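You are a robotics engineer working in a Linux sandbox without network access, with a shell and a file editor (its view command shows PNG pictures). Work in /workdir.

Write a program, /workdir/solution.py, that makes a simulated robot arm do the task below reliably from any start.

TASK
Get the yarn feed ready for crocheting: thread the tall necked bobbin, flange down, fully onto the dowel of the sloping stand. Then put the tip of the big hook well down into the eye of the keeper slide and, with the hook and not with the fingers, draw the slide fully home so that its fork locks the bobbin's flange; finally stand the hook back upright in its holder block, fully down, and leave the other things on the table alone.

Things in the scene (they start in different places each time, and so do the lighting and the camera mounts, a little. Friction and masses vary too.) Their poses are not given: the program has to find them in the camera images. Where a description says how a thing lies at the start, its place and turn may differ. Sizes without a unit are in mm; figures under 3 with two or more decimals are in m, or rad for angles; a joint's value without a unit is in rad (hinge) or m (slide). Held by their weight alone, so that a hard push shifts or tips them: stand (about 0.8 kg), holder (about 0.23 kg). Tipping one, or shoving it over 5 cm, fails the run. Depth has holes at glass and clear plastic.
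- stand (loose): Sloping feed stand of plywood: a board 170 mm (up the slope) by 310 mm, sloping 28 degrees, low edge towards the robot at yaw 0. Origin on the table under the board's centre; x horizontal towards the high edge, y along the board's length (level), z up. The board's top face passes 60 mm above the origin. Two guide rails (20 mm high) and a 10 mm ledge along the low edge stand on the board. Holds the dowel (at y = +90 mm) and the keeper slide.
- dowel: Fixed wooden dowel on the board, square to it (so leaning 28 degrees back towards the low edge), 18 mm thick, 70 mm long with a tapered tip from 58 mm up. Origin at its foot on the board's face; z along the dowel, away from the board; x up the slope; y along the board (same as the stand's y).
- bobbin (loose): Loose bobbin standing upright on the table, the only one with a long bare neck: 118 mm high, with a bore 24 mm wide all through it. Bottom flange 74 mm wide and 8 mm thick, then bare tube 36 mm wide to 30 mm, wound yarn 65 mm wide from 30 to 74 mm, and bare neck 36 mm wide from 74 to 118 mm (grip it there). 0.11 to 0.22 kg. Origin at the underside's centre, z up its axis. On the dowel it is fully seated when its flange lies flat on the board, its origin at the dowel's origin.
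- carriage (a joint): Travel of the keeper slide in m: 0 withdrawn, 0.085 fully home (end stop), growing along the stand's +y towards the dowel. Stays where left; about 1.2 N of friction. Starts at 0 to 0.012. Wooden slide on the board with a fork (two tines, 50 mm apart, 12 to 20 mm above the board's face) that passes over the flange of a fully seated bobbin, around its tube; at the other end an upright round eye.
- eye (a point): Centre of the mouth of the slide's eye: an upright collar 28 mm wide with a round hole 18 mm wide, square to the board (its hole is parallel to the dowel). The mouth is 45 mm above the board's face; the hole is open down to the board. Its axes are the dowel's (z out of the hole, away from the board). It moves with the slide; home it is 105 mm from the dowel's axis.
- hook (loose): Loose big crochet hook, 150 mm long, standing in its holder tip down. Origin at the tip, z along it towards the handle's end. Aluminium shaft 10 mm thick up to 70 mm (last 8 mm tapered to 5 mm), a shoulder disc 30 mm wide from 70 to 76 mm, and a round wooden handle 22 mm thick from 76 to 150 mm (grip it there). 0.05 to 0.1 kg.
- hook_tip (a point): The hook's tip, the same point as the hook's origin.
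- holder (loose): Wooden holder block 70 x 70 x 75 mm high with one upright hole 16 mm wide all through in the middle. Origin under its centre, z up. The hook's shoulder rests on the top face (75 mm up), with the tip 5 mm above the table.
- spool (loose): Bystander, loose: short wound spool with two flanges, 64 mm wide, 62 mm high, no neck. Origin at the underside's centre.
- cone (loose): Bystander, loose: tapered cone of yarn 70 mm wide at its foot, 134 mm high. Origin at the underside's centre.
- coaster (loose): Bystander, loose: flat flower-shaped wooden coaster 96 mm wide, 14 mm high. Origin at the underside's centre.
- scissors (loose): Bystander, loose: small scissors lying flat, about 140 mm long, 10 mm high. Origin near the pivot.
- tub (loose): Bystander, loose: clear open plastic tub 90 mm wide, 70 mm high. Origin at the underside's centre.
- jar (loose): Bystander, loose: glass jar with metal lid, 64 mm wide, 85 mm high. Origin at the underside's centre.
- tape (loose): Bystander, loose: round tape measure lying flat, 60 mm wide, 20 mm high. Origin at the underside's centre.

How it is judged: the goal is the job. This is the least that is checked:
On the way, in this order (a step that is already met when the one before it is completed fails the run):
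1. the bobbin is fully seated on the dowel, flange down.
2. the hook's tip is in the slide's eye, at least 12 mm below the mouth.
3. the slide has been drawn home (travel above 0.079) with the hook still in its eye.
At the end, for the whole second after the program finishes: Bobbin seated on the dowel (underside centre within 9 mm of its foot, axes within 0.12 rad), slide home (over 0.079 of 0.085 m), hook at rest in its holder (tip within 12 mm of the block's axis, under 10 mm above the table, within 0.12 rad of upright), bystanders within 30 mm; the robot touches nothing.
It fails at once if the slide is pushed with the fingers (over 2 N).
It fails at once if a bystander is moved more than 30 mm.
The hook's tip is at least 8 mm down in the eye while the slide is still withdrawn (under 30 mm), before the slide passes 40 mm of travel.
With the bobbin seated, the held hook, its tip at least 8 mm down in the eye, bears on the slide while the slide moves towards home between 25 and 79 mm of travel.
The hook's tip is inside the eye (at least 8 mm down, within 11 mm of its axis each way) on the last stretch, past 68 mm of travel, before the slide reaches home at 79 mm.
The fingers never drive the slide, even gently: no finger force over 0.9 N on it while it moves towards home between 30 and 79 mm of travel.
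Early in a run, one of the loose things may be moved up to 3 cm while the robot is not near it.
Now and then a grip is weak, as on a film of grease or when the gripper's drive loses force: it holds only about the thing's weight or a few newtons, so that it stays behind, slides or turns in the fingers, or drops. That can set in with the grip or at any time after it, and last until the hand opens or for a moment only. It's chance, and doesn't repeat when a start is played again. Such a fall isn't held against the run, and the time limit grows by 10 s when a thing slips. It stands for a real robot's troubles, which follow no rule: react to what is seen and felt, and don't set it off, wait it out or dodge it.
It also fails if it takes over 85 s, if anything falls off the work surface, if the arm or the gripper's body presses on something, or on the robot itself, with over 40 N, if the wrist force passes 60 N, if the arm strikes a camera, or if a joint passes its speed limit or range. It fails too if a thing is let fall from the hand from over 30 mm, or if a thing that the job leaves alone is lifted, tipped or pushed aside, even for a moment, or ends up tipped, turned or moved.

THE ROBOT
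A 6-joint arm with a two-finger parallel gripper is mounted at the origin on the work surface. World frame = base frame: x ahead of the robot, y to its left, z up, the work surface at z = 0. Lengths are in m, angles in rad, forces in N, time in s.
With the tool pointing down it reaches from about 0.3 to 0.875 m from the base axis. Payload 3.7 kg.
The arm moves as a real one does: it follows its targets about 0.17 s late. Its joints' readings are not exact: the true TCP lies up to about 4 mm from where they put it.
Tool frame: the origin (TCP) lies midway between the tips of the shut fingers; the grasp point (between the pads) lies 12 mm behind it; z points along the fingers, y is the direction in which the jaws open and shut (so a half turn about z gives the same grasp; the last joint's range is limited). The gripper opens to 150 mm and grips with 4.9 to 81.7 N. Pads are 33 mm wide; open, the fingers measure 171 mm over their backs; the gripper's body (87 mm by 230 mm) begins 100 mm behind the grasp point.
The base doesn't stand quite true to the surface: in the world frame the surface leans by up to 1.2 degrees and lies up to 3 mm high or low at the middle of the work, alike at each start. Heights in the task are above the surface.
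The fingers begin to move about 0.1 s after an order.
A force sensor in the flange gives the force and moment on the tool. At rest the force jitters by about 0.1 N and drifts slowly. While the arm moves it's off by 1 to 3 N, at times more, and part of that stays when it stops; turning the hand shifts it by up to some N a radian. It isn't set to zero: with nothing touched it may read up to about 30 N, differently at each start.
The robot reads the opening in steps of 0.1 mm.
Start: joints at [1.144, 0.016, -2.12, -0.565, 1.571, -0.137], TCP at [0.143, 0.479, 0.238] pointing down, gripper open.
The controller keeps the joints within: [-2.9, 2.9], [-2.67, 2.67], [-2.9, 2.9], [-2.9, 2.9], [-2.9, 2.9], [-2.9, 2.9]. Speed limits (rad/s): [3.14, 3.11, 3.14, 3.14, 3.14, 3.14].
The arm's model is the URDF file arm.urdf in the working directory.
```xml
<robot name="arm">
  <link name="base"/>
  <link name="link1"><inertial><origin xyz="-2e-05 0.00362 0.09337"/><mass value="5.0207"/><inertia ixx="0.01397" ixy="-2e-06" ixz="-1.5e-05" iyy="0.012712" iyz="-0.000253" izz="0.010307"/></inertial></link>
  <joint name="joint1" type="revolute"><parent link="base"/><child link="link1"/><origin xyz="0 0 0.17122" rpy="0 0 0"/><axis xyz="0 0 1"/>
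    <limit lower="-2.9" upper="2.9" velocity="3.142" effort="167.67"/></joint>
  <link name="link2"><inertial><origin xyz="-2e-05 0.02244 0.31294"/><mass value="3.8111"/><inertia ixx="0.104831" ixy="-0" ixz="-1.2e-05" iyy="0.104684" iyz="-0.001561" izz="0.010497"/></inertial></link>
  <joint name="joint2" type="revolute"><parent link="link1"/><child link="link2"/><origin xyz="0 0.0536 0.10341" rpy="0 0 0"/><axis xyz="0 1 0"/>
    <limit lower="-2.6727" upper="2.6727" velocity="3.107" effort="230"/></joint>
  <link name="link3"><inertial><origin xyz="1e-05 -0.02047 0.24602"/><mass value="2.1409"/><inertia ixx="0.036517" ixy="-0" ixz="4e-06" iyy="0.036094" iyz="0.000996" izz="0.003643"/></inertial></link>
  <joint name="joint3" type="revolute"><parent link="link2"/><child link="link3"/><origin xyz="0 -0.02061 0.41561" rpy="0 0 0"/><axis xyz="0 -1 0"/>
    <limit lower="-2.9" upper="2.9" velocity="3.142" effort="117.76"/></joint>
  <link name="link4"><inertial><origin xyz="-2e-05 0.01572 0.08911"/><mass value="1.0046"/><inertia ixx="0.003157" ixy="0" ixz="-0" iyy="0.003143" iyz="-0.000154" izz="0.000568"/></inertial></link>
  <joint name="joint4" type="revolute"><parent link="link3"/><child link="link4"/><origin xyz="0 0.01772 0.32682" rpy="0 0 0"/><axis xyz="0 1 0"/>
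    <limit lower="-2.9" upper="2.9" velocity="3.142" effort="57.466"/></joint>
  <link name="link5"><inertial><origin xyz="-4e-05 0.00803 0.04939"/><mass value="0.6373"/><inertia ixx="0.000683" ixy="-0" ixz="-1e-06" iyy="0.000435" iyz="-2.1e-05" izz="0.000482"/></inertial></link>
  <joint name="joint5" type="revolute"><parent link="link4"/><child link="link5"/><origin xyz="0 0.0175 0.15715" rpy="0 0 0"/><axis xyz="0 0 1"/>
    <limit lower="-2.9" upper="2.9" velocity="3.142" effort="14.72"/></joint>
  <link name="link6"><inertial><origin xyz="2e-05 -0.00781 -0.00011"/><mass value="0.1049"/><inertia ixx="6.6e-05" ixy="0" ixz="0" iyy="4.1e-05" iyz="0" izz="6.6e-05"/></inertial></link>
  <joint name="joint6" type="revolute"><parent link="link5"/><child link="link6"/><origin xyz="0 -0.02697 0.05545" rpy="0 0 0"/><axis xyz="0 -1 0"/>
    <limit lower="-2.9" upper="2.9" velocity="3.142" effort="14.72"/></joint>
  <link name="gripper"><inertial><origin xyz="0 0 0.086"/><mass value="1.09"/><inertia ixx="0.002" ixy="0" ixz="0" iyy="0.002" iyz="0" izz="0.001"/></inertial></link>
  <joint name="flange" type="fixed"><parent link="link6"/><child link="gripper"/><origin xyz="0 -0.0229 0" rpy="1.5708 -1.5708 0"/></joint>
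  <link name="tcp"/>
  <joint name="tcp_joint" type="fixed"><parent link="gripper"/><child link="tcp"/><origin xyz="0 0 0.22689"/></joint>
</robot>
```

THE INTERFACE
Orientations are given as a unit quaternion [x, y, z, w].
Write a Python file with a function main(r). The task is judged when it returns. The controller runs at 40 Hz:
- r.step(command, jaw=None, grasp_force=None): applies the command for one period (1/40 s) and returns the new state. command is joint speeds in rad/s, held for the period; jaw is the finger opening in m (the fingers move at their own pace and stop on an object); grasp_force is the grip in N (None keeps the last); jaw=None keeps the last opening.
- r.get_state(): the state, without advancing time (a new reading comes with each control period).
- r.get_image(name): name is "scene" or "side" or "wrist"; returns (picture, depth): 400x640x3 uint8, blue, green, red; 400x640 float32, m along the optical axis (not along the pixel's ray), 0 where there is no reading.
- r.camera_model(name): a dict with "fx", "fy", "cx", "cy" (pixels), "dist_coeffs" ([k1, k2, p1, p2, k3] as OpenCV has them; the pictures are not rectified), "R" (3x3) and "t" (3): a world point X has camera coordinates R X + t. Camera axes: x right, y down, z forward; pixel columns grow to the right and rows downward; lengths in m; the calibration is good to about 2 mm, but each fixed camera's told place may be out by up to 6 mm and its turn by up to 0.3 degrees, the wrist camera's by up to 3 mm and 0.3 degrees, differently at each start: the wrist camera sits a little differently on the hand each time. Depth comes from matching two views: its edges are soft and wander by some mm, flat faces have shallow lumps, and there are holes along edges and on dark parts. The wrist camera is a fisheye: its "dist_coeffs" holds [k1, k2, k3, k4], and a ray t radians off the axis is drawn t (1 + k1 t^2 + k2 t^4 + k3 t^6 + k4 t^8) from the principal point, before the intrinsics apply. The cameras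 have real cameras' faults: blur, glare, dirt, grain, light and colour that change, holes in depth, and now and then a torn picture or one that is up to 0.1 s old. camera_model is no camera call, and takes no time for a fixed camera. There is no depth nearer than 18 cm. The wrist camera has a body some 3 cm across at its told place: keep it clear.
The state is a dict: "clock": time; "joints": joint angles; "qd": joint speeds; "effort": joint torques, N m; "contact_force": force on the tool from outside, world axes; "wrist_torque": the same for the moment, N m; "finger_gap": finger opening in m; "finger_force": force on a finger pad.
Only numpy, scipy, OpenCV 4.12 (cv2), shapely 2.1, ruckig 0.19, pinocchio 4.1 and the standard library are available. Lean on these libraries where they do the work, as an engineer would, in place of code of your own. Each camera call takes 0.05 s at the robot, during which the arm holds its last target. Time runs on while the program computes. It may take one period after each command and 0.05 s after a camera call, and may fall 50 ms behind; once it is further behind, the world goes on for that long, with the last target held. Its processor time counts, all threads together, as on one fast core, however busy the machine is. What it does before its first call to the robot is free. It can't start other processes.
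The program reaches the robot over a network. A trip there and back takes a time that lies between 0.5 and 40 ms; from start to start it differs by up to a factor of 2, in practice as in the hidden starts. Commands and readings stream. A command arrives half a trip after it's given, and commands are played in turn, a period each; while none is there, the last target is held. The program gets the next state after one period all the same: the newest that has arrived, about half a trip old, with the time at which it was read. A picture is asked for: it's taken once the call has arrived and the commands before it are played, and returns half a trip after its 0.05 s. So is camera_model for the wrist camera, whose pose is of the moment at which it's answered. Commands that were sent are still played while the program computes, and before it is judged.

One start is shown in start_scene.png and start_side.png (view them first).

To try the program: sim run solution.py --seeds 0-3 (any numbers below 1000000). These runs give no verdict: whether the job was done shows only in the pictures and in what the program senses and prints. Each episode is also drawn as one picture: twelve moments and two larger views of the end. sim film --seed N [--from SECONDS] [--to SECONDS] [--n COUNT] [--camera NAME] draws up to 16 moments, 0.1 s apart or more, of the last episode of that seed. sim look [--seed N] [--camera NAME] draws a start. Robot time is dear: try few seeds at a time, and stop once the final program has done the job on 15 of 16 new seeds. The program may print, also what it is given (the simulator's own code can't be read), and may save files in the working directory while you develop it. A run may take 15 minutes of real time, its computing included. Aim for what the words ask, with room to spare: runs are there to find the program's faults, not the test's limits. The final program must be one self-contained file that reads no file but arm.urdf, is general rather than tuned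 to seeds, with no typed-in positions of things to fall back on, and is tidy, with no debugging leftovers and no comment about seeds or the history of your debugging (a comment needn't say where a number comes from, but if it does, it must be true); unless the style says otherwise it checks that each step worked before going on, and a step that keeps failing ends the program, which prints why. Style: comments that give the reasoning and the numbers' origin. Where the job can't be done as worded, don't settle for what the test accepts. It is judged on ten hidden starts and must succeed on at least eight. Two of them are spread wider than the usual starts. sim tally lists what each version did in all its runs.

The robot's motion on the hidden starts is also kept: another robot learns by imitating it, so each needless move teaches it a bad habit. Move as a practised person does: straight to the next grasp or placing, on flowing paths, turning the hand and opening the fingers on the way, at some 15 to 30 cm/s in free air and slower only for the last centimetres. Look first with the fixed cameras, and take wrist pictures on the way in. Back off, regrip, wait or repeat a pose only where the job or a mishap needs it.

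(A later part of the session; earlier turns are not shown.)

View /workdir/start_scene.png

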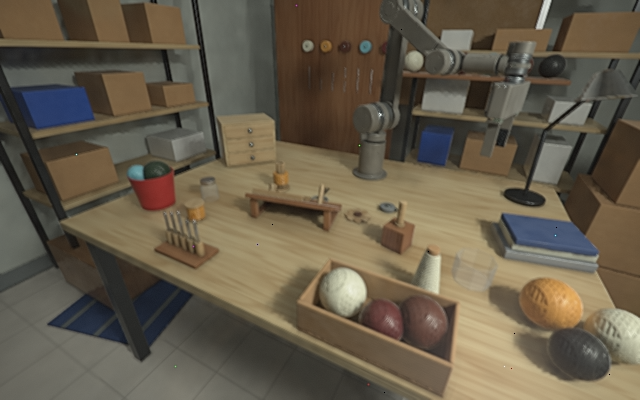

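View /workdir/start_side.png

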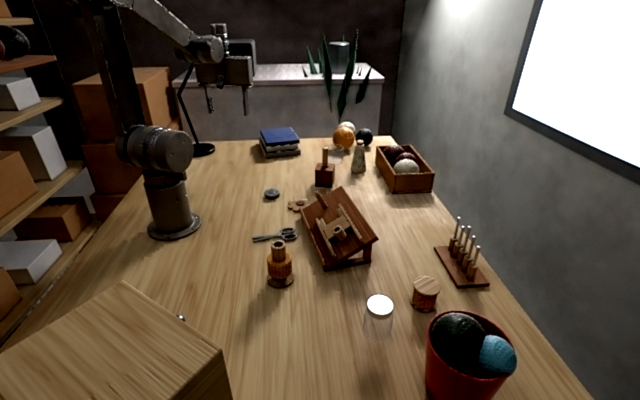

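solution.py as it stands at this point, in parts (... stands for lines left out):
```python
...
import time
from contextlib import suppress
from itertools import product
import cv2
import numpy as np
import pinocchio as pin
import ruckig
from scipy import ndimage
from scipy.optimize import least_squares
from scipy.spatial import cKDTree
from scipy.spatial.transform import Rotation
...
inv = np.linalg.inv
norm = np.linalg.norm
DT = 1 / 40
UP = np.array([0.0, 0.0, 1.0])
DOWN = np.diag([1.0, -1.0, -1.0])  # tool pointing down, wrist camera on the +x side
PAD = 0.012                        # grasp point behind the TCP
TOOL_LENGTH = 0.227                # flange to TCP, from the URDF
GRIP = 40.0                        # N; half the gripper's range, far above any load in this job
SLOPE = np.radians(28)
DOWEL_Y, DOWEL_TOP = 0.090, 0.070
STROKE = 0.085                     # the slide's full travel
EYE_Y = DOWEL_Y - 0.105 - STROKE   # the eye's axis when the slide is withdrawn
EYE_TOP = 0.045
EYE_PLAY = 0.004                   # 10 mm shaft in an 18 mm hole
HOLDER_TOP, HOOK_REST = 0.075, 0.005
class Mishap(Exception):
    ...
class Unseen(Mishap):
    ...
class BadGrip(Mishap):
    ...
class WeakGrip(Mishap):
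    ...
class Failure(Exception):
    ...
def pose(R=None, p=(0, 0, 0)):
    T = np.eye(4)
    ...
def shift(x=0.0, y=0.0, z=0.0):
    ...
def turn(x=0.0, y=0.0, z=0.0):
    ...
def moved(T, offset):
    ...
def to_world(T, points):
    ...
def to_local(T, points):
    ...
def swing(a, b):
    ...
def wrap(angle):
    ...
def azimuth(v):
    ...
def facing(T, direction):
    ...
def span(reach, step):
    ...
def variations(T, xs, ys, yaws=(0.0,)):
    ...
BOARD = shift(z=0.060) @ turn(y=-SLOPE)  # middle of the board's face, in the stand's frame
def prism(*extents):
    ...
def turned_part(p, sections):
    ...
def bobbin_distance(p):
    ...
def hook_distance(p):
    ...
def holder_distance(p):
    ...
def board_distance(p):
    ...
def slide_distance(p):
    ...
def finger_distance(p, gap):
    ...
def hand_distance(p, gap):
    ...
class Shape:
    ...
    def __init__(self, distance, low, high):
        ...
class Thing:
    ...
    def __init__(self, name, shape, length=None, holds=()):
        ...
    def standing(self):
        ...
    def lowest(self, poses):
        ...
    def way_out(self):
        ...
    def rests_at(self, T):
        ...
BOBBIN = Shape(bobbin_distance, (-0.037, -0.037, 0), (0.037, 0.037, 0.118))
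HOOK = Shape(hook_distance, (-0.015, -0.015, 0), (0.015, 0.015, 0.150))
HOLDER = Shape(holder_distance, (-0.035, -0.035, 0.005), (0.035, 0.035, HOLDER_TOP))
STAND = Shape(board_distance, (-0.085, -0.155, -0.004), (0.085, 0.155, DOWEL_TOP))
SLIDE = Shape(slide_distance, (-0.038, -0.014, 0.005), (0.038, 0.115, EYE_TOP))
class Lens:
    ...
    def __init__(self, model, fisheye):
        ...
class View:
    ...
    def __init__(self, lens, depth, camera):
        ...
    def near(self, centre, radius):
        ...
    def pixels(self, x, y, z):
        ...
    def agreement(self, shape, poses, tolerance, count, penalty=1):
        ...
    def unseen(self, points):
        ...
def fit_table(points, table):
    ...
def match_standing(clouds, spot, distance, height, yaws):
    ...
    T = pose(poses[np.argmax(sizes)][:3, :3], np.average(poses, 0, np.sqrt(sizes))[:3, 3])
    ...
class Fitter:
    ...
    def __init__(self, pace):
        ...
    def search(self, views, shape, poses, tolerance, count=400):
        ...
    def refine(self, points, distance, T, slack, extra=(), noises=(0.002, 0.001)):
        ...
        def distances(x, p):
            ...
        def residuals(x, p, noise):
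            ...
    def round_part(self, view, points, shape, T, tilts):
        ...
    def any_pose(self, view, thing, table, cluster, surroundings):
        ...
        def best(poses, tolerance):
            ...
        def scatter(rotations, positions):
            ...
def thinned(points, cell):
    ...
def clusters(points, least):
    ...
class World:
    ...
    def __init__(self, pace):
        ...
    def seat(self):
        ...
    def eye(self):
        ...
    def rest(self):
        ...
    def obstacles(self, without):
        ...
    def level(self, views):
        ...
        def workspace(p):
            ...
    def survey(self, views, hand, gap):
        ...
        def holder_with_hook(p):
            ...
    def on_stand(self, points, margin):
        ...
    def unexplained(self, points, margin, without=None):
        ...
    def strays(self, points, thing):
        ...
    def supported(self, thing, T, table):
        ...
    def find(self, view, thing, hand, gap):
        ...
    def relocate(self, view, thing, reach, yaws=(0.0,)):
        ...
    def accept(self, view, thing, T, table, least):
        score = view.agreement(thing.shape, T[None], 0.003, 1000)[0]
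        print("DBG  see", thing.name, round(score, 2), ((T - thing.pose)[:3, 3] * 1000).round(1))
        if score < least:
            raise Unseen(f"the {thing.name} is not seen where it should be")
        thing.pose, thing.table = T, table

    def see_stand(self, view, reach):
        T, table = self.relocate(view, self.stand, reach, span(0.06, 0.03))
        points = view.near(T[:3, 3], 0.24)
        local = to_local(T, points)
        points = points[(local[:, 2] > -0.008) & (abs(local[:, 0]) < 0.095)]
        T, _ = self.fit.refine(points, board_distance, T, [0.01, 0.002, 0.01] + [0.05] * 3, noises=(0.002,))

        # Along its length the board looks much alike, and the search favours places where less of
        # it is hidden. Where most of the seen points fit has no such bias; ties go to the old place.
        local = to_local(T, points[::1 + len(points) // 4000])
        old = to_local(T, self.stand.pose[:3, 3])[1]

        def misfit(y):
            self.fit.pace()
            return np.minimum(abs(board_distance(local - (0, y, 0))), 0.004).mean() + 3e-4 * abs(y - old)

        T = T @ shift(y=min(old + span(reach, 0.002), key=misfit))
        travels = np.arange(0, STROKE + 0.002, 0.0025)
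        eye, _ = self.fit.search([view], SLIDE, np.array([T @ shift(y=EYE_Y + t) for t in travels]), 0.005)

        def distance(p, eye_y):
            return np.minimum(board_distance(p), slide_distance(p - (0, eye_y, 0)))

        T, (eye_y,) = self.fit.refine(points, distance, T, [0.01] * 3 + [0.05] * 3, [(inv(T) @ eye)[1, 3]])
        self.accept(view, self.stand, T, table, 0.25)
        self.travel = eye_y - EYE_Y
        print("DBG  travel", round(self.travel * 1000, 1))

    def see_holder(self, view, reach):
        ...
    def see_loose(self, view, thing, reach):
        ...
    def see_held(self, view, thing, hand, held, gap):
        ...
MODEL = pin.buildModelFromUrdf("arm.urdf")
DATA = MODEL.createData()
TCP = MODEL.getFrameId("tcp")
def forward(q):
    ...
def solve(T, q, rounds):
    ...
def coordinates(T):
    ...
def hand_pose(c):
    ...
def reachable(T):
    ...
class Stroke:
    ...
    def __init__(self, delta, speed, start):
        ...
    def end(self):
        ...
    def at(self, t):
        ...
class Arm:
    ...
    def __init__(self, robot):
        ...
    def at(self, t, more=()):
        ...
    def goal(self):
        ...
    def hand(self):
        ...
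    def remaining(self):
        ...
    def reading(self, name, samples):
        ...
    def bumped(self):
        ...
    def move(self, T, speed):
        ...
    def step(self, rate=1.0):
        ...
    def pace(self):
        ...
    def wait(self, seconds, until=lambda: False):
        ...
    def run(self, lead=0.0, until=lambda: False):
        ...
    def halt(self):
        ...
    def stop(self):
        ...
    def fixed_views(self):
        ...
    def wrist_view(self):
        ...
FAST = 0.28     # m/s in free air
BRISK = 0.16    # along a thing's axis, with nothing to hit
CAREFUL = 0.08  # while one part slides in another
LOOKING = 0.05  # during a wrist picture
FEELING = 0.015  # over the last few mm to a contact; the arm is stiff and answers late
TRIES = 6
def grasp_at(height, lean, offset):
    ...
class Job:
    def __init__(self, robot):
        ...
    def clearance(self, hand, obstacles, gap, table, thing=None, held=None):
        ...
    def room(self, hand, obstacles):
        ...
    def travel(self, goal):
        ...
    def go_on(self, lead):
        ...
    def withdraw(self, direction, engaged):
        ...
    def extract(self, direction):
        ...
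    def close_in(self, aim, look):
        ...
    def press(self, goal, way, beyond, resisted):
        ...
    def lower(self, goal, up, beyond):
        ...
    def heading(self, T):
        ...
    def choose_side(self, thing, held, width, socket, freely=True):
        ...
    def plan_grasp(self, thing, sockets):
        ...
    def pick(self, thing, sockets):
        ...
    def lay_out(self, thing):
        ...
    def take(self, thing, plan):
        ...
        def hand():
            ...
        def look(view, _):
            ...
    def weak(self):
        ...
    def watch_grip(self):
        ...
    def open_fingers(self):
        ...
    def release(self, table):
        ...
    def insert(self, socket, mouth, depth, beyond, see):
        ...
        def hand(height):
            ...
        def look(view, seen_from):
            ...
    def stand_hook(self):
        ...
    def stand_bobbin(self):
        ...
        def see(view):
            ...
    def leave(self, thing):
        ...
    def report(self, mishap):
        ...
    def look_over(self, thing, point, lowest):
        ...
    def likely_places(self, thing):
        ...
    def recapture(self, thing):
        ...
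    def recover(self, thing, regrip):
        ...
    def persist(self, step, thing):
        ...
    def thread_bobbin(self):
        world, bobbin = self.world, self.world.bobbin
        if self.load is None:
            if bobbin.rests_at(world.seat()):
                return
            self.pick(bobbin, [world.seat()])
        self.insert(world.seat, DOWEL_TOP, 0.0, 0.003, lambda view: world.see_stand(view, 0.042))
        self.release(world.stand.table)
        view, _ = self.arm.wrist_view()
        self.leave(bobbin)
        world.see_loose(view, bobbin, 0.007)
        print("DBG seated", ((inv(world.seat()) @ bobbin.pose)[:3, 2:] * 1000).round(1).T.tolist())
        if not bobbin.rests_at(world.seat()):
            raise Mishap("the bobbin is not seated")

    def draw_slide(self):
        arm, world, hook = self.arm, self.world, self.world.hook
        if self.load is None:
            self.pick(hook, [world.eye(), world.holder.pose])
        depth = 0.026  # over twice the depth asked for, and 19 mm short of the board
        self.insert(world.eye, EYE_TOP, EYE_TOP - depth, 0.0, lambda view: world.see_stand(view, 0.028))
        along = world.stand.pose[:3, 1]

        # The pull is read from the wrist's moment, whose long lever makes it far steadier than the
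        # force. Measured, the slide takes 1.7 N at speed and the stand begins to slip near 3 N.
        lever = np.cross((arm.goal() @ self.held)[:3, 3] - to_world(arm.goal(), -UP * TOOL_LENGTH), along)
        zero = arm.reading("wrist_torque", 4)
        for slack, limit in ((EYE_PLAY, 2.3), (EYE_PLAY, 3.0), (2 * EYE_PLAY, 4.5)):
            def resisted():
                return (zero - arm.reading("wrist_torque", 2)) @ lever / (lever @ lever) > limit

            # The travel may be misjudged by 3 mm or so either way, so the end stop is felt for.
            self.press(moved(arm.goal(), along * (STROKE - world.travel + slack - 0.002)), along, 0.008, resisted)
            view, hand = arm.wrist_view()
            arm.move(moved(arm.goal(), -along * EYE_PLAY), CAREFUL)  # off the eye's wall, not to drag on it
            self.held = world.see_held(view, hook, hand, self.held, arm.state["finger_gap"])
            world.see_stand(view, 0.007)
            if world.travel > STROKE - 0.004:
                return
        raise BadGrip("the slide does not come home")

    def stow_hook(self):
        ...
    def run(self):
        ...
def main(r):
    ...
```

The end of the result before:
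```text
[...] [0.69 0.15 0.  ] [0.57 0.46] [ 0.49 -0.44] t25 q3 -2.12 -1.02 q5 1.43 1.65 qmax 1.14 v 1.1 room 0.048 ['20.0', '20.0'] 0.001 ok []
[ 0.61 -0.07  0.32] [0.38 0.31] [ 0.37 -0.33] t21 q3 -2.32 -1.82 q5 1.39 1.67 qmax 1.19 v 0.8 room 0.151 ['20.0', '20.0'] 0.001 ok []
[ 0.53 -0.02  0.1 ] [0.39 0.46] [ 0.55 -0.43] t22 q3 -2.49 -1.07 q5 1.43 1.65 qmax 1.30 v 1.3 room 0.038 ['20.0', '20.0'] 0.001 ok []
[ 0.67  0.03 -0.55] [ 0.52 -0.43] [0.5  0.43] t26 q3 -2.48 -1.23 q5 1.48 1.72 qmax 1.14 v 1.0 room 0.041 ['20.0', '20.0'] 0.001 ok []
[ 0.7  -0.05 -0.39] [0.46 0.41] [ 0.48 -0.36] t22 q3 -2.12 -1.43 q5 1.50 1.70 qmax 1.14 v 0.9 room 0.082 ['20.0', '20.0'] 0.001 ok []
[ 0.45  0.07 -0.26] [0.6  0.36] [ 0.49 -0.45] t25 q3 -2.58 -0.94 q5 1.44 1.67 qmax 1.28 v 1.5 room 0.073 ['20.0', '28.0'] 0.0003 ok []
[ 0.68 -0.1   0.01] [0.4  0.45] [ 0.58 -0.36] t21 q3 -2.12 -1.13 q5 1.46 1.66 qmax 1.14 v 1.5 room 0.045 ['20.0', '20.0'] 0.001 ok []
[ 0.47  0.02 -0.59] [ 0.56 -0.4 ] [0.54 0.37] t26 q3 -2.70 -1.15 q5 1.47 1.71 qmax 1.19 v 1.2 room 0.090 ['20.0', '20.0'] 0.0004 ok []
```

```bash
cd /workdir; python3 - <<'E'
s=open('solution.py').read()
def rep(a,b):
    global s
    assert s.count(a)>=1,a
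    s=s.replace(a,b)
rep("def see_stand(self, view, reach):","def see_stand(self, view, reach, least=0.25):")
rep("self.accept(view, self.stand, T, table, 0.25)","self.accept(view, self.stand, T, table, least)")
rep("lambda view: world.see_stand(view, 0.042))","lambda view: world.see_stand(view, 0.042, 0.15))")
rep("world.see_stand(view, 0.028))","world.see_stand(view, 0.028, 0.15))")
rep("world.see_stand(view, 0.007)","world.see_stand(view, 0.007, 0.15)")
open('dev/with_dbg.py','w').write(s)
s=''.join(l for l in s.splitlines(True) if 'DBG' not in l)
open('solution.py','w').write(s)
E
sed -n '1,60p;195,700p' solution.py
```

```bash
cd /workdir; sed -n '700,1080p' solution.py
```

```bash
cd /workdir; sed -n '1080,$p' solution.py
```

```text
"""Thread the bobbin onto the dowel, lock it by drawing the slide with the hook, put the hook back.

The fixed cameras find things to within about a centimetre. The fits leave only 3 to 4 mm a side,
so every approach ends with one wrist picture that shows the held thing and its target together:
errors of the camera's mount and of the joint readings are then common to both and cancel.

Poses are 4x4 matrices; lengths are in m. Sizes come from the task's description unless a comment
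says that they were measured.
"""
import time
from contextlib import suppress
from itertools import product

import cv2
import numpy as np
import pinocchio as pin
import ruckig
from scipy import ndimage
from scipy.optimize import least_squares
from scipy.spatial import cKDTree
from scipy.spatial.transform import Rotation

cv2.setNumThreads(1)  # all threads' time is charged, so more of them gain nothing
inv = np.linalg.inv
norm = np.linalg.norm

DT = 1 / 40
UP = np.array([0.0, 0.0, 1.0])
DOWN = np.diag([1.0, -1.0, -1.0])  # tool pointing down, wrist camera on the +x side
PAD = 0.012                        # grasp point behind the TCP
TOOL_LENGTH = 0.227                # flange to TCP, from the URDF
GRIP = 40.0                        # N; half the gripper's range, far above any load in this job

SLOPE = np.radians(28)
DOWEL_Y, DOWEL_TOP = 0.090, 0.070
STROKE = 0.085                     # the slide's full travel
EYE_Y = DOWEL_Y - 0.105 - STROKE   # the eye's axis when the slide is withdrawn
EYE_TOP = 0.045
EYE_PLAY = 0.004                   # 10 mm shaft in an 18 mm hole
HOLDER_TOP, HOOK_REST = 0.075, 0.005


class Mishap(Exception):
    """A step went wrong in a way that another try may mend."""


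class Unseen(Mishap):
    """A picture does not show what it should."""


class BadGrip(Mishap):
    """The thing is still in the hand, but has to be set down and gripped afresh."""


class WeakGrip(Mishap):
    """The fingers have lost their force, for now."""


class Failure(Exception):
    """The job cannot go on."""
    def __init__(self, distance, low, high):
        self.distance = distance
        p = np.random.default_rng(0).uniform(np.array(low) - 0.002, np.array(high) + 0.002, (150000, 3))
        p = p[abs(distance(p)) < 0.001]
        normals = np.stack([distance(p + e) - distance(p - e) for e in np.eye(3) * 1e-4], 1) / 2e-4
        p -= normals * distance(p)[:, None]
        good = abs(norm(normals, axis=1) - 1) < 0.01
        self.points, self.normals = p[good][:3000].astype("f4"), normals[good][:3000].astype("f4")


class Thing:
    """What is believed about one thing: its pose, and the table as seen in the same picture."""

    def __init__(self, name, shape, length=None, holds=()):
        self.name, self.shape, self.length = name, shape, length
        self.holds = holds  # (height, width) of the places where it can be gripped, best first
        self.pose = self.table = None

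    def standing(self):
        return self.pose[2, 2] > 0.7

    def lowest(self, poses):
        """The height of its lowest point in each of some poses."""
        return (poses[..., 2, :3] @ self.shape.points[:300].T).min(-1) + poses[..., 2, 3]

    def way_out(self):
        """The direction in which the hand leaves it, or leaves with it."""
        return self.pose[:3, 2] if self.standing() else UP

    def rests_at(self, T):
        """Whether it sits at T, give or take the 3 mm of play round the dowel or in the holder."""
        d = inv(T) @ self.pose
        return norm(d[:2, 3]) < 0.007 and abs(d[2, 3]) < 0.003 and d[2, 2] > np.cos(0.07)


# Sampling surfaces is done here, before the robot's clock starts.
BOBBIN = Shape(bobbin_distance, (-0.037, -0.037, 0), (0.037, 0.037, 0.118))
HOOK = Shape(hook_distance, (-0.015, -0.015, 0), (0.015, 0.015, 0.150))
HOLDER = Shape(holder_distance, (-0.035, -0.035, 0.005), (0.035, 0.035, HOLDER_TOP))
STAND = Shape(board_distance, (-0.085, -0.155, -0.004), (0.085, 0.155, DOWEL_TOP))
SLIDE = Shape(slide_distance, (-0.038, -0.014, 0.005), (0.038, 0.115, EYE_TOP))


# ------------------------------------------------------------------------------------ vision

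class Lens:
    """A camera's rays, and a map onto an ideal pinhole picture, in which look-ups are cheap."""

    def __init__(self, model, fisheye):
        K = np.array([[model["fx"], 0, model["cx"]], [0, model["fy"], model["cy"]], [0, 0, 1]])
        dist, lib = np.array(model["dist_coeffs"], float), cv2.fisheye if fisheye else cv2
        pixels = np.dstack(np.meshgrid(np.arange(640.0), np.arange(400.0))).reshape(-1, 1, 2)
        xy = lib.undistortPoints(pixels, K, dist).reshape(400, 640, 2)
        self.rays = np.dstack([xy, np.ones((400, 640))]).astype("f4")
        self.focal, self.half = float(model["fx"]), 330
        ideal = np.array([[self.focal, 0, self.half], [0, self.focal, self.half], [0, 0, 1]])
        self.maps = lib.initUndistortRectifyMap(K, dist, np.eye(3), ideal, (2 * self.half + 1,) * 2,
                                                cv2.CV_32FC1)
        self.pose = inv(pose(model["R"], model["t"]))


class View:
    """One depth picture, with the pose of the camera that took it."""

    def __init__(self, lens, depth, camera):
        self.lens, self.camera = lens, camera
        seen = (depth > 0) & (depth < 2.0)
        self.points = to_world(camera.astype("f4"), lens.rays[seen] * depth[seen][:, None])
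        self.depth = cv2.remap(depth, *lens.maps, cv2.INTER_NEAREST)
        self.depth[[0, -1]] = self.depth[:, [0, -1]] = 0  # look-ups outside the picture land here

    def near(self, centre, radius):
        d = self.points[:, :2] - centre[:2].astype("f4")
        return self.points[d[:, 0] ** 2 + d[:, 1] ** 2 < radius ** 2]

    def pixels(self, x, y, z):
        f, half = self.lens.focal, self.lens.half
        return tuple(np.clip(w / z * f + half + 0.5, 0, 2 * half).astype(int) for w in (y, x))

    def agreement(self, shape, poses, tolerance, count, penalty=1):
        """Score (at most 1) for each pose, over the part of the surface that faces the camera.

        A point counts for the pose if the picture has a surface there, against it if the camera
        sees through it, and not at all if it is hidden or falls on a hole.
        """
        C = (inv(self.camera) @ poses).astype("f4")
        p = C[:, :3, :3] @ shape.points[:count].T + C[:, :3, 3:]
        lean = -(p * (C[:, :3, :3] @ shape.normals[:count].T)).sum(1)
        z = np.maximum(p[:, 2], 0.01)
        front = lean > 0.2 * z
        depth = self.depth[self.pixels(p[:, 0], p[:, 1], z)]
        miss = (depth / z - 1) * lean / tolerance
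        vote = np.maximum(1 - miss ** 2, np.where(miss > 0, -penalty, 0))
        return (vote * (front & (depth > 0))).sum(1) / np.maximum(front.sum(1), 1)

    def unseen(self, points):
        """Which points fall on a broad hole in the depth picture, and which do so or are hidden."""
        x, y, z = to_local(self.camera, points).T
        depth = cv2.dilate(self.depth, np.ones((5, 5)))[self.pixels(x, y, z)]
        return depth == 0, depth < z - 0.02


def fit_table(points, table):
    """Refit the table's frame (z normal, origin under the base) to the points that lie near it."""
    points = points[::max(1, len(points) // 4000)].astype(float)
    for band in (0.025, 0.012, 0.006, 0.004, 0.003):
        near = points[abs(to_local(table, points)[:, 2]) < band]
        if len(near) < 200:
            break
        a, b, c = np.linalg.lstsq(np.c_[near[:, :2], np.ones(len(near))], near[:, 2], rcond=None)[0]
        table = shift(z=c) @ turn(x=b, y=-a)
    return table


def match_standing(clouds, spot, distance, height, yaws):
    """Score (0 to 1) and pose of an upright shape near a spot, in the table's frame.

    The score is the share of the points there that lie on the shape, less if its top is at the
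    wrong height. The fixed cameras disagree by up to 15 mm, so each cloud is fitted on its own.
    """
    clouds = [c[norm(c[:, :2] - spot[:2, 3], axis=1) < 0.055] for c in clouds]
    points = np.vstack(clouds)
    top = np.percentile(points[norm(points[:, :2] - spot[:2, 3], axis=1) < 0.03, 2], 99)
    if abs(top - height) > 0.025:
        return 0.0, spot
    grid = variations(spot, span(0.016, 0.004), span(0.016, 0.004), yaws)
    fits = []
    for cloud in filter(len, clouds):
        p = (cloud[::1 + len(cloud) // 120] - grid[:, None, :3, 3]) @ grid[:, :3, :3]
        share = np.exp(-(distance(p.reshape(-1, 3)) / 0.006) ** 2).reshape(len(grid), -1).mean(1)
        fits.append((len(cloud), share.max(), grid[share.argmax()]))
    sizes, shares, poses = zip(*fits)
    T = pose(poses[np.argmax(sizes)][:3, :3], np.average(poses, 0, np.sqrt(sizes))[:3, 3])
    return np.average(shares, weights=sizes) * np.exp(-((top - height) / 0.02) ** 2), T


class Fitter:
    """Finds shapes in views, calling pace() often so that the arm keeps moving meanwhile."""

    def __init__(self, pace):
        self.pace = pace

    def search(self, views, shape, poses, tolerance, count=400):
        """The best of some candidate poses, and its score."""
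        scores = []
        for i in range(0, len(poses), 250):
            scores.append(np.mean([v.agreement(shape, poses[i:i + 250], tolerance, count) for v in views], 0))
            self.pace()
        scores = np.concatenate(scores)
        return poses[scores.argmax()], scores.max()

    def refine(self, points, distance, T, slack, extra=(), noises=(0.002, 0.001)):
        """Robust least squares fit of a distance function, from a start within a few mm.

        slack holds how far the start is trusted along and about its own axes; extra holds further
        parameters of the distance function. Returns the pose and those parameters.
        """
        start, slack = T, np.array(slack)
        x = np.r_[np.zeros(6), extra]
        local = to_local(start, points).astype(float)

        def distances(x, p):
            return distance((p - x[:3]) @ pin.exp3(x[3:6]), *x[6:])

        def residuals(x, p, noise):
            self.pace()
            r = distances(x, p) / noise
            # Cauchy loss on the points (edges have stray readings), plain squares on the prior.
            return np.r_[np.sign(r) * np.sqrt(np.log1p(r * r)), x[:6] / slack]

        for noise in noises:
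            p = local[abs(distances(x, local)) < 3.5 * noise]
            # A broad base face would drown the small features that fix the position along it.
            parts = p[p[:, 2] > 0.004], p[p[:, 2] <= 0.004]
            p = np.vstack([part[::1 + len(part) // most] for part, most in zip(parts, (1200, 600))])
            if len(p) < 30:
                break
            scale = np.r_[[0.001] * 3, [0.015] * 3, [0.001] * len(extra)]
            x = least_squares(residuals, x, args=(p, noise), x_scale=scale, ftol=1e-3, max_nfev=10).x
        return start @ pose(pin.exp3(x[3:6]), x[:3]), x[6:]

    def round_part(self, view, points, shape, T, tilts):
        """Fit a body of revolution. Only its small steps tell how far along its axis it lies, and
        least squares misses them from more than a few mm away, so that is searched in between."""
        slack = [0.01] * 3 + tilts + [1e-4]
        T, _ = self.refine(points, shape.distance, T, slack, noises=(0.002,))
        T, _ = self.search([view], shape, np.array([T @ shift(z=z) for z in span(0.024, 0.002)]), 0.003, 2000)
        return self.refine(points, shape.distance, T, slack, noises=(0.001,))[0]

    def any_pose(self, view, thing, table, cluster, surroundings):
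        """Score and pose of a round thing on a cluster of points, however it may lie.

        The score is strict, lest a bystander be taken for it: parts that are not there weigh
        heavily, and so do surroundings that touch the shape without being on it.
        """
        rng, middle = np.random.default_rng(0), shift(z=-thing.length / 2)

        def best(poses, tolerance):
            # Sunk into the table, any shape would find a surface to agree with.
            poses = poses[thing.lowest(inv(table) @ poses) > -0.003]
            return self.search([view], thing.shape, poses, tolerance, 200)[0] if len(poses) else None

        def scatter(rotations, positions):
            poses = np.tile(np.eye(4), (len(positions), 1, 1))
            poses[:, :3, :3], poses[:, :3, 3] = rotations.as_matrix(), positions
            return poses

        # Random poses round the cluster's near side: some any way up, some lying on the table.
        starts, n = [], 1500
        for lying in (False, False, True, True):
            flat = Rotation.from_euler("yz", np.c_[rng.normal(np.pi / 2, 0.06, n), rng.uniform(0, 2 * np.pi, n)])
            poses = scatter(flat if lying else Rotation.random(n, rng),
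                            to_local(table, cluster[rng.integers(len(cluster), size=n)]) + rng.normal(0, 0.006, (n, 3)))
            poses[:, :3, 3] += poses[:, :3, 2] * rng.uniform(-0.04, 0.04, (n, 1)) - UP * thing.holds[0][1] / 2
            poses = poses @ middle
            poses[:, 2, 3] -= lying * thing.lowest(poses)
            starts.append(best(table @ poses, 0.008))

        fits = [(0.0, thing.pose)]
        for start in (T for T in starts if T is not None):
            for T in (start, start @ inv(middle) @ turn(x=np.pi) @ middle):  # end for end it looks much the same
                for spread in (0.008, 0.004):
                    steps = scatter(Rotation.from_rotvec(rng.normal(0, 15 * spread, (300, 3))),
                                    rng.normal(0, spread, (300, 3)) * (0.6, 0.6, 2.5))
                    T = T if (better := best(T @ inv(middle) @ steps @ middle, spread)) is None else better
                T = self.round_part(view, surroundings, thing.shape, T, [0.1, 0.1])
                distances = abs(thing.shape.distance(to_local(T, surroundings)))
                share = (distances < 0.003).sum() / max((distances < 0.015).sum(), 50)
                if thing.lowest(inv(table) @ T) > -0.005:
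                    fits.append((view.agreement(thing.shape, T[None], 0.003, 1000, penalty=3)[0] * share, T))
        return max(fits, key=lambda fit: fit[0])


def thinned(points, cell):
    """One point for each cell that holds more than a stray reading or two."""
    cells, counts = np.unique(np.round(points / cell), axis=0, return_counts=True)
    return cells[counts > 2] * cell


def clusters(points, least):
    """Groups of at least so many points that hang together on a 1 cm grid."""
    if not len(points):
        return []
    cells = tuple(((points[:, :2] - points[:, :2].min(0)) / 0.01).astype(int).T)
    grid = np.zeros([c.max() + 1 for c in cells])
    np.add.at(grid, cells, 1)
    labels = ndimage.label(grid > 1, np.ones((3, 3)))[0][cells]
    groups = [points[labels == i] for i in range(1, labels.max() + 1)]
    return [group for group in groups if len(group) >= least]


class World:
    """The things of the job, the clutter round them, and the means to find them in pictures."""

    def __init__(self, pace):
        self.fit = Fitter(pace)
        # Neck and handle are gripped so that the pads' lowest corner stays clear of yarn and
        # shoulder. The other holds are for a fallen thing with that place out of reach.
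        self.bobbin = Thing("bobbin", BOBBIN, 0.118, [(0.100, 0.036), (0.052, 0.065)])
        self.hook = Thing("hook", HOOK, 0.150, [(0.118, 0.022), (0.100, 0.022), (0.136, 0.022)])
        self.holder = Thing("holder", HOLDER)
        self.stand = Thing("stand", STAND)  # its pose is that of the board's face
        self.things = [self.bobbin, self.hook, self.holder, self.stand]
        self.travel = 0.006
        self.table = self.clutter = None
        self.nearby = np.empty((0, 3))  # what the wrist camera saw round a fallen thing, flat things too

    def seat(self):
        return self.stand.pose @ shift(y=DOWEL_Y)

    def eye(self):
        return self.stand.pose @ shift(y=EYE_Y + self.travel)

    def rest(self):
        return self.holder.pose @ shift(z=HOOK_REST)

    def obstacles(self, without):
        parts = [to_world(t.pose, t.shape.points[:1500 if t is self.stand else 300])
                 for t in self.things if t is not without]
        return np.vstack(parts + [self.clutter, self.nearby, to_world(self.eye(), SLIDE.points[:300])])

    def level(self, views):
        """Shift each fixed view onto their common table plane; return each one's points above it."""
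        def workspace(p):
            reach = np.hypot(p[:, 0], p[:, 1])
            return p[(reach > 0.25) & (reach < 0.95) & (p[:, 0] > 0) & (p[:, 2] < 0.32)]

        tables = [fit_table(workspace(v.points), np.eye(4)) for v in views]
        if self.table is None:
            self.table = pin.exp6(np.mean([pin.log6(t).vector for t in tables], 0)).homogeneous
        for view, table in zip(views, tables):
            change = self.table @ inv(table)
            view.camera, view.points = change @ view.camera, to_world(change, view.points)
        clouds = [workspace(v.points) for v in views]
        return [c[to_local(self.table, c)[:, 2] > 0.012] for c in clouds]

    def survey(self, views, hand, gap):
        """Find everything in the fixed cameras' pictures."""
        clouds = [c[hand_distance(to_local(hand, c), gap) > 0.05] for c in self.level(views)]
        points = np.vstack(clouds)
        local = to_local(self.table, points)
        for thing in self.things:
            thing.table = self.table

        # The board is the only 28 degree plane: vote over its yaw, offset and place along itself.
        low, best = local[local[:, 2] < 0.105][::2], (0,)
        for yaw in np.radians(span(75, 3)):
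            p = low @ (turn(z=yaw) @ BOARD)[:3, :3]
            votes, zs, ys = np.histogram2d(p[:, 2], p[:, 1], (150, 160), ((-0.45, 0), (-0.8, 0.8)))
            votes = ndimage.uniform_filter(np.sqrt(votes), (3, 31))
            i, j = np.unravel_index(votes.argmax(), votes.shape)
            best = max(best, (votes[i, j], yaw, zs[i] + 0.0015, ys[j] + 0.005))
        _, yaw, offset, y = best
        x = (BOARD[2, 3] * np.cos(SLOPE) - offset) / np.sin(SLOPE)
        guess = self.table @ turn(z=yaw) @ shift(x, y) @ BOARD
        grid = variations(guess, span(0.02, 0.005), span(0.02, 0.005), span(0.04, 0.02))
        self.stand.pose, score = self.fit.search(views, STAND, grid, 0.012)
        if score < 0.2:
            raise Unseen("the stand was not found")

        # Bobbin and hook both reach above 10 cm; try their shapes at everything else that does.
        clouds = [to_local(self.table, c[~self.on_stand(c, 0.015)]) for c in clouds]
        tall = np.vstack([c[c[:, 2] > 0.1] for c in clouds])
        count, xs, ys = np.histogram2d(tall[:, 0], tall[:, 1], (250, 500), ((0, 1), (-1, 1)))
        count = ndimage.gaussian_filter(count, 2.5)
        peaks = np.argwhere((count == ndimage.maximum_filter(count, 15)) & (count > 0.08))
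        spots = [shift(xs[i] + 0.002, ys[j] + 0.002) for i, j in peaks]

        def holder_with_hook(p):
            return np.minimum(holder_distance(p), hook_distance(p - UP * HOOK_REST))

        for thing, distance, height, yaws in (
                (self.bobbin, bobbin_distance, self.bobbin.length, [0.0]),
                (self.holder, holder_with_hook, self.hook.length + HOOK_REST, np.radians(np.arange(0, 90, 15)))):
            matches = [match_standing(clouds, spot, distance, height, yaws) for spot in spots]
            score, T = max(matches, key=lambda m: m[0], default=(0, None))
            if score < 0.3:
                raise Unseen(f"the {thing.name} was not found")
            thing.pose = self.table @ T
        self.hook.pose = self.rest()

        # Glass and clear plastic (up to 85 mm high) are where a camera gets no depth and none sees air.
        grid = to_world(self.table, np.mgrid[0.2:0.9:0.01, -0.65:0.65:0.01, 0.04:0.05].reshape(3, -1).T)
        holes, unseen = zip(*[view.unseen(grid) for view in views])
        glass = self.unexplained(grid[np.any(holes, 0) & np.all(unseen, 0)], 0.03)
        self.clutter = np.vstack([thinned(self.unexplained(points, 0.025), 0.01)]
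                                 + [glass + UP * z for z in (-0.02, 0.01, 0.04)])

    def on_stand(self, points, margin):
        """Which points belong to the stand, its legs or its slide."""
        p, level = to_local(self.stand.pose, points), to_local(self.stand.pose @ inv(BOARD), points)
        under = (abs(level[:, 0]) < 0.075 + margin) & (abs(level[:, 1]) < 0.155 + margin) & (p[:, 2] < 0)
        return under | (np.minimum(board_distance(p), slide_distance(to_local(self.eye(), points))) < margin)

    def unexplained(self, points, margin, without=None):
        """The points that belong to none of the job's things."""
        points = points[~self.on_stand(points, margin)]
        for thing in (self.bobbin, self.hook, self.holder):
            if thing is not without:
                points = points[thing.shape.distance(to_local(thing.pose, points)) > margin]
        return points

    def strays(self, points, thing):
        """Clusters among points that are not clutter, nearest to where a thing was lost first."""
        # Clutter was seen from two sides only, so the taller kind is given a margin for its far side.
        tall = self.clutter[to_local(self.table, self.clutter)[:, 2] > 0.04]
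        points = points[cKDTree(tall[:, :2]).query(points[:, :2], distance_upper_bound=0.025)[0] > 1]
        points = points[cKDTree(self.clutter).query(points, distance_upper_bound=0.012)[0] > 1]
        return sorted(clusters(points, 25), key=lambda c: norm(c.mean(0)[:2] - thing.pose[:2, 3]))

    def supported(self, thing, T, table):
        """Whether a thing could rest so: on or in the stand or the holder, or else on the table,
        where only the bobbin can stand."""
        points = to_world(T, thing.shape.points[:300])
        if self.on_stand(points, 0.005).any() or holder_distance(to_local(self.holder.pose, points)).min() < 0.005:
            return True
        return thing.lowest(inv(table) @ T) < 0.016 and (abs(T[2, 2]) < 0.4 or thing is self.bobbin)

    def find(self, view, thing, hand, gap):
        """Look for a dropped thing anywhere in a wrist picture.

        Returns whether it was found and, if not, the places that deserve a closer look.
        """
        for see in (self.see_stand, self.see_holder):
            with suppress(Unseen):
                see(view, 0.035)
        points = view.near(hand[:3, 3], 0.45)
        table = fit_table(points, self.table)
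        height = to_local(table, points)[:, 2]
        reach = norm(points[:, :2], axis=1)
        points = points[(height > 0.006) & (height < 0.2) & (reach > 0.2) & (reach < 0.82) & (points[:, 0] > 0.15)]
        points = self.unexplained(points[hand_distance(to_local(hand, points), gap) > 0.008], 0.007, without=thing)
        raised = points[to_local(table, points)[:, 2] > 0.016]  # above coaster and scissors
        doubtful = []
        for cluster in [c for c in self.strays(raised, thing) if np.ptp(c, axis=0).max() < 0.25][:4]:
            centre = cluster.mean(0)
            around = points[norm(points - centre, axis=1) < 0.2]
            score, T = self.fit.any_pose(view, thing, table, cluster, around)
            # Measured: 0.33 to 0.6 on the thing itself from close by, and up to 0.26 on other things.
            if score > 0.3 and self.supported(thing, T, table):
                thing.pose, thing.table = T, fit_table(view.near(centre, 0.25), table)
                self.nearby = thinned(self.unexplained(around, 0.015), 0.006)
                return True, []
            if score > 0.05 or len(cluster) > 80:
                doubtful.append(centre)
        return False, doubtful

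    def relocate(self, view, thing, reach, yaws=(0.0,)):
        """Search round a thing's last pose, on the table as this wrist picture has it."""
        table = fit_table(view.near(thing.pose[:3, 3], 0.25), thing.table)
        T = table @ inv(thing.table) @ thing.pose
        count = 800 if thing is self.stand else 300
        T, _ = self.fit.search([view], thing.shape, variations(T, span(reach, 0.007), span(reach, 0.007)), 0.006, count)
        near = span(0.005, 0.0025)
        T, score = self.fit.search([view], thing.shape, variations(T, near, near, yaws), 0.004, count)
        if score < 0.05:
            raise Unseen(f"the {thing.name} is not in sight")
        return T, table

    def accept(self, view, thing, T, table, least):
        score = view.agreement(thing.shape, T[None], 0.003, 1000)[0]
        if score < least:
            raise Unseen(f"the {thing.name} is not seen where it should be")
        thing.pose, thing.table = T, table

    def see_stand(self, view, reach, least=0.25):
        T, table = self.relocate(view, self.stand, reach, span(0.06, 0.03))
        points = view.near(T[:3, 3], 0.24)
        local = to_local(T, points)
        points = points[(local[:, 2] > -0.008) & (abs(local[:, 0]) < 0.095)]
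        T, _ = self.fit.refine(points, board_distance, T, [0.01, 0.002, 0.01] + [0.05] * 3, noises=(0.002,))

        # Along its length the board looks much alike, and the search favours places where less of
        # it is hidden. Where most of the seen points fit has no such bias; ties go to the old place.
        local = to_local(T, points[::1 + len(points) // 4000])
        old = to_local(T, self.stand.pose[:3, 3])[1]

        def misfit(y):
            self.fit.pace()
            return np.minimum(abs(board_distance(local - (0, y, 0))), 0.004).mean() + 3e-4 * abs(y - old)

        T = T @ shift(y=min(old + span(reach, 0.002), key=misfit))
        travels = np.arange(0, STROKE + 0.002, 0.0025)
        eye, _ = self.fit.search([view], SLIDE, np.array([T @ shift(y=EYE_Y + t) for t in travels]), 0.005)

        def distance(p, eye_y):
            return np.minimum(board_distance(p), slide_distance(p - (0, eye_y, 0)))

        T, (eye_y,) = self.fit.refine(points, distance, T, [0.01] * 3 + [0.05] * 3, [(inv(T) @ eye)[1, 3]])
        self.accept(view, self.stand, T, table, least)
        self.travel = eye_y - EYE_Y

    def see_holder(self, view, reach):
        T, table = self.relocate(view, self.holder, reach, span(0.4, 0.1))
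        points = view.near(T[:3, 3], 0.06)
        T, _ = self.fit.refine(points, holder_distance, T, [0.01, 0.01, 0.002, 0.001, 0.001, 0.2], noises=(0.002,))
        # With only one side in sight the fit can slide along it; the top face's outline stops that.
        top = to_local(T, points)
        top = top[(abs(top[:, 2] - HOLDER_TOP) < 0.002) & (abs(top[:, :2]).max(1) < 0.045), :2]
        if len(top) > 100:
            low, high = np.percentile(top, [1.5, 98.5], axis=0)
            T = T @ shift(*np.where(high - low > 0.06, (low + high) / 2, 0))
        T, _ = self.fit.refine(points, holder_distance, T, [0.0005, 0.0005, 0.002, 0.001, 0.001, 0.2], noises=(0.001,))
        self.accept(view, self.holder, T, table, 0.3)

    def see_loose(self, view, thing, reach):
        """Refit the bobbin or the hook where it rests."""
        T, table = self.relocate(view, thing, reach, [0.0] if thing.standing() else span(0.15, 0.05))
        points = view.near(to_world(T, UP * thing.length / 2), 0.09)
        points = points[to_local(table, points)[:, 2] > 0.003]
        points = points[holder_distance(to_local(self.holder.pose, points)) > 0.002]
        tilt = 0.02
        if T[:3, 2] @ table[:3, 2] > np.cos(0.04):  # upright: the table's normal is the better guide
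            T, tilt = pose(pin.exp3(swing(T[:3, 2], table[:3, 2])) @ T[:3, :3], T[:3, 3]), 0.0003
        T = self.fit.round_part(view, points, thing.shape, T, [tilt, tilt])
        self.accept(view, thing, T, table, 0.15)

    def see_held(self, view, thing, hand, held, gap):
        """The pose of a thing in the hand's frame, from the earlier belief held."""
        T = hand @ held
        if view.agreement(thing.shape, T[None], 0.005, 500)[0] < 0.35:
            # Between flat pads it can only turn about the jaws' axis and slide across them.
            pads = shift(z=-PAD)
            grid = [hand @ pads @ turn(y=a) @ inv(pads) @ held for a in np.radians(span(60, 4))]
            slides = [pose(p=held[:3, :3].T @ (x, 0, 0) + (0, 0, z)) for x in span(0.02, 0.005) for z in span(0.032, 0.008)]
            T, _ = self.fit.search([view], thing.shape, (np.array(grid)[:, None] @ slides).reshape(-1, 4, 4), 0.005, 200)
        points = view.near(to_world(T, UP * thing.length / 2), 0.09)
        points = points[finger_distance(to_local(hand, points), gap) > 0.0005]
        T = self.fit.round_part(view, points, thing.shape, T, [0.01, 0.05])
        score = view.agreement(thing.shape, T[None], 0.003, 1000)[0]
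        d = inv(hand @ held) @ T
        if score > 0.15:
            return inv(hand) @ T
        if view.agreement(thing.shape, (hand @ held)[None], 0.005, 1000)[0] < 0:
            raise Unseen(f"the {thing.name} is not seen in the hand")
        return held  # mostly too near for depth, and nothing seen speaks against the old belief


# ------------------------------------------------------------------------------------ motion

MODEL = pin.buildModelFromUrdf("arm.urdf")
DATA = MODEL.createData()
TCP = MODEL.getFrameId("tcp")


def forward(q):
```

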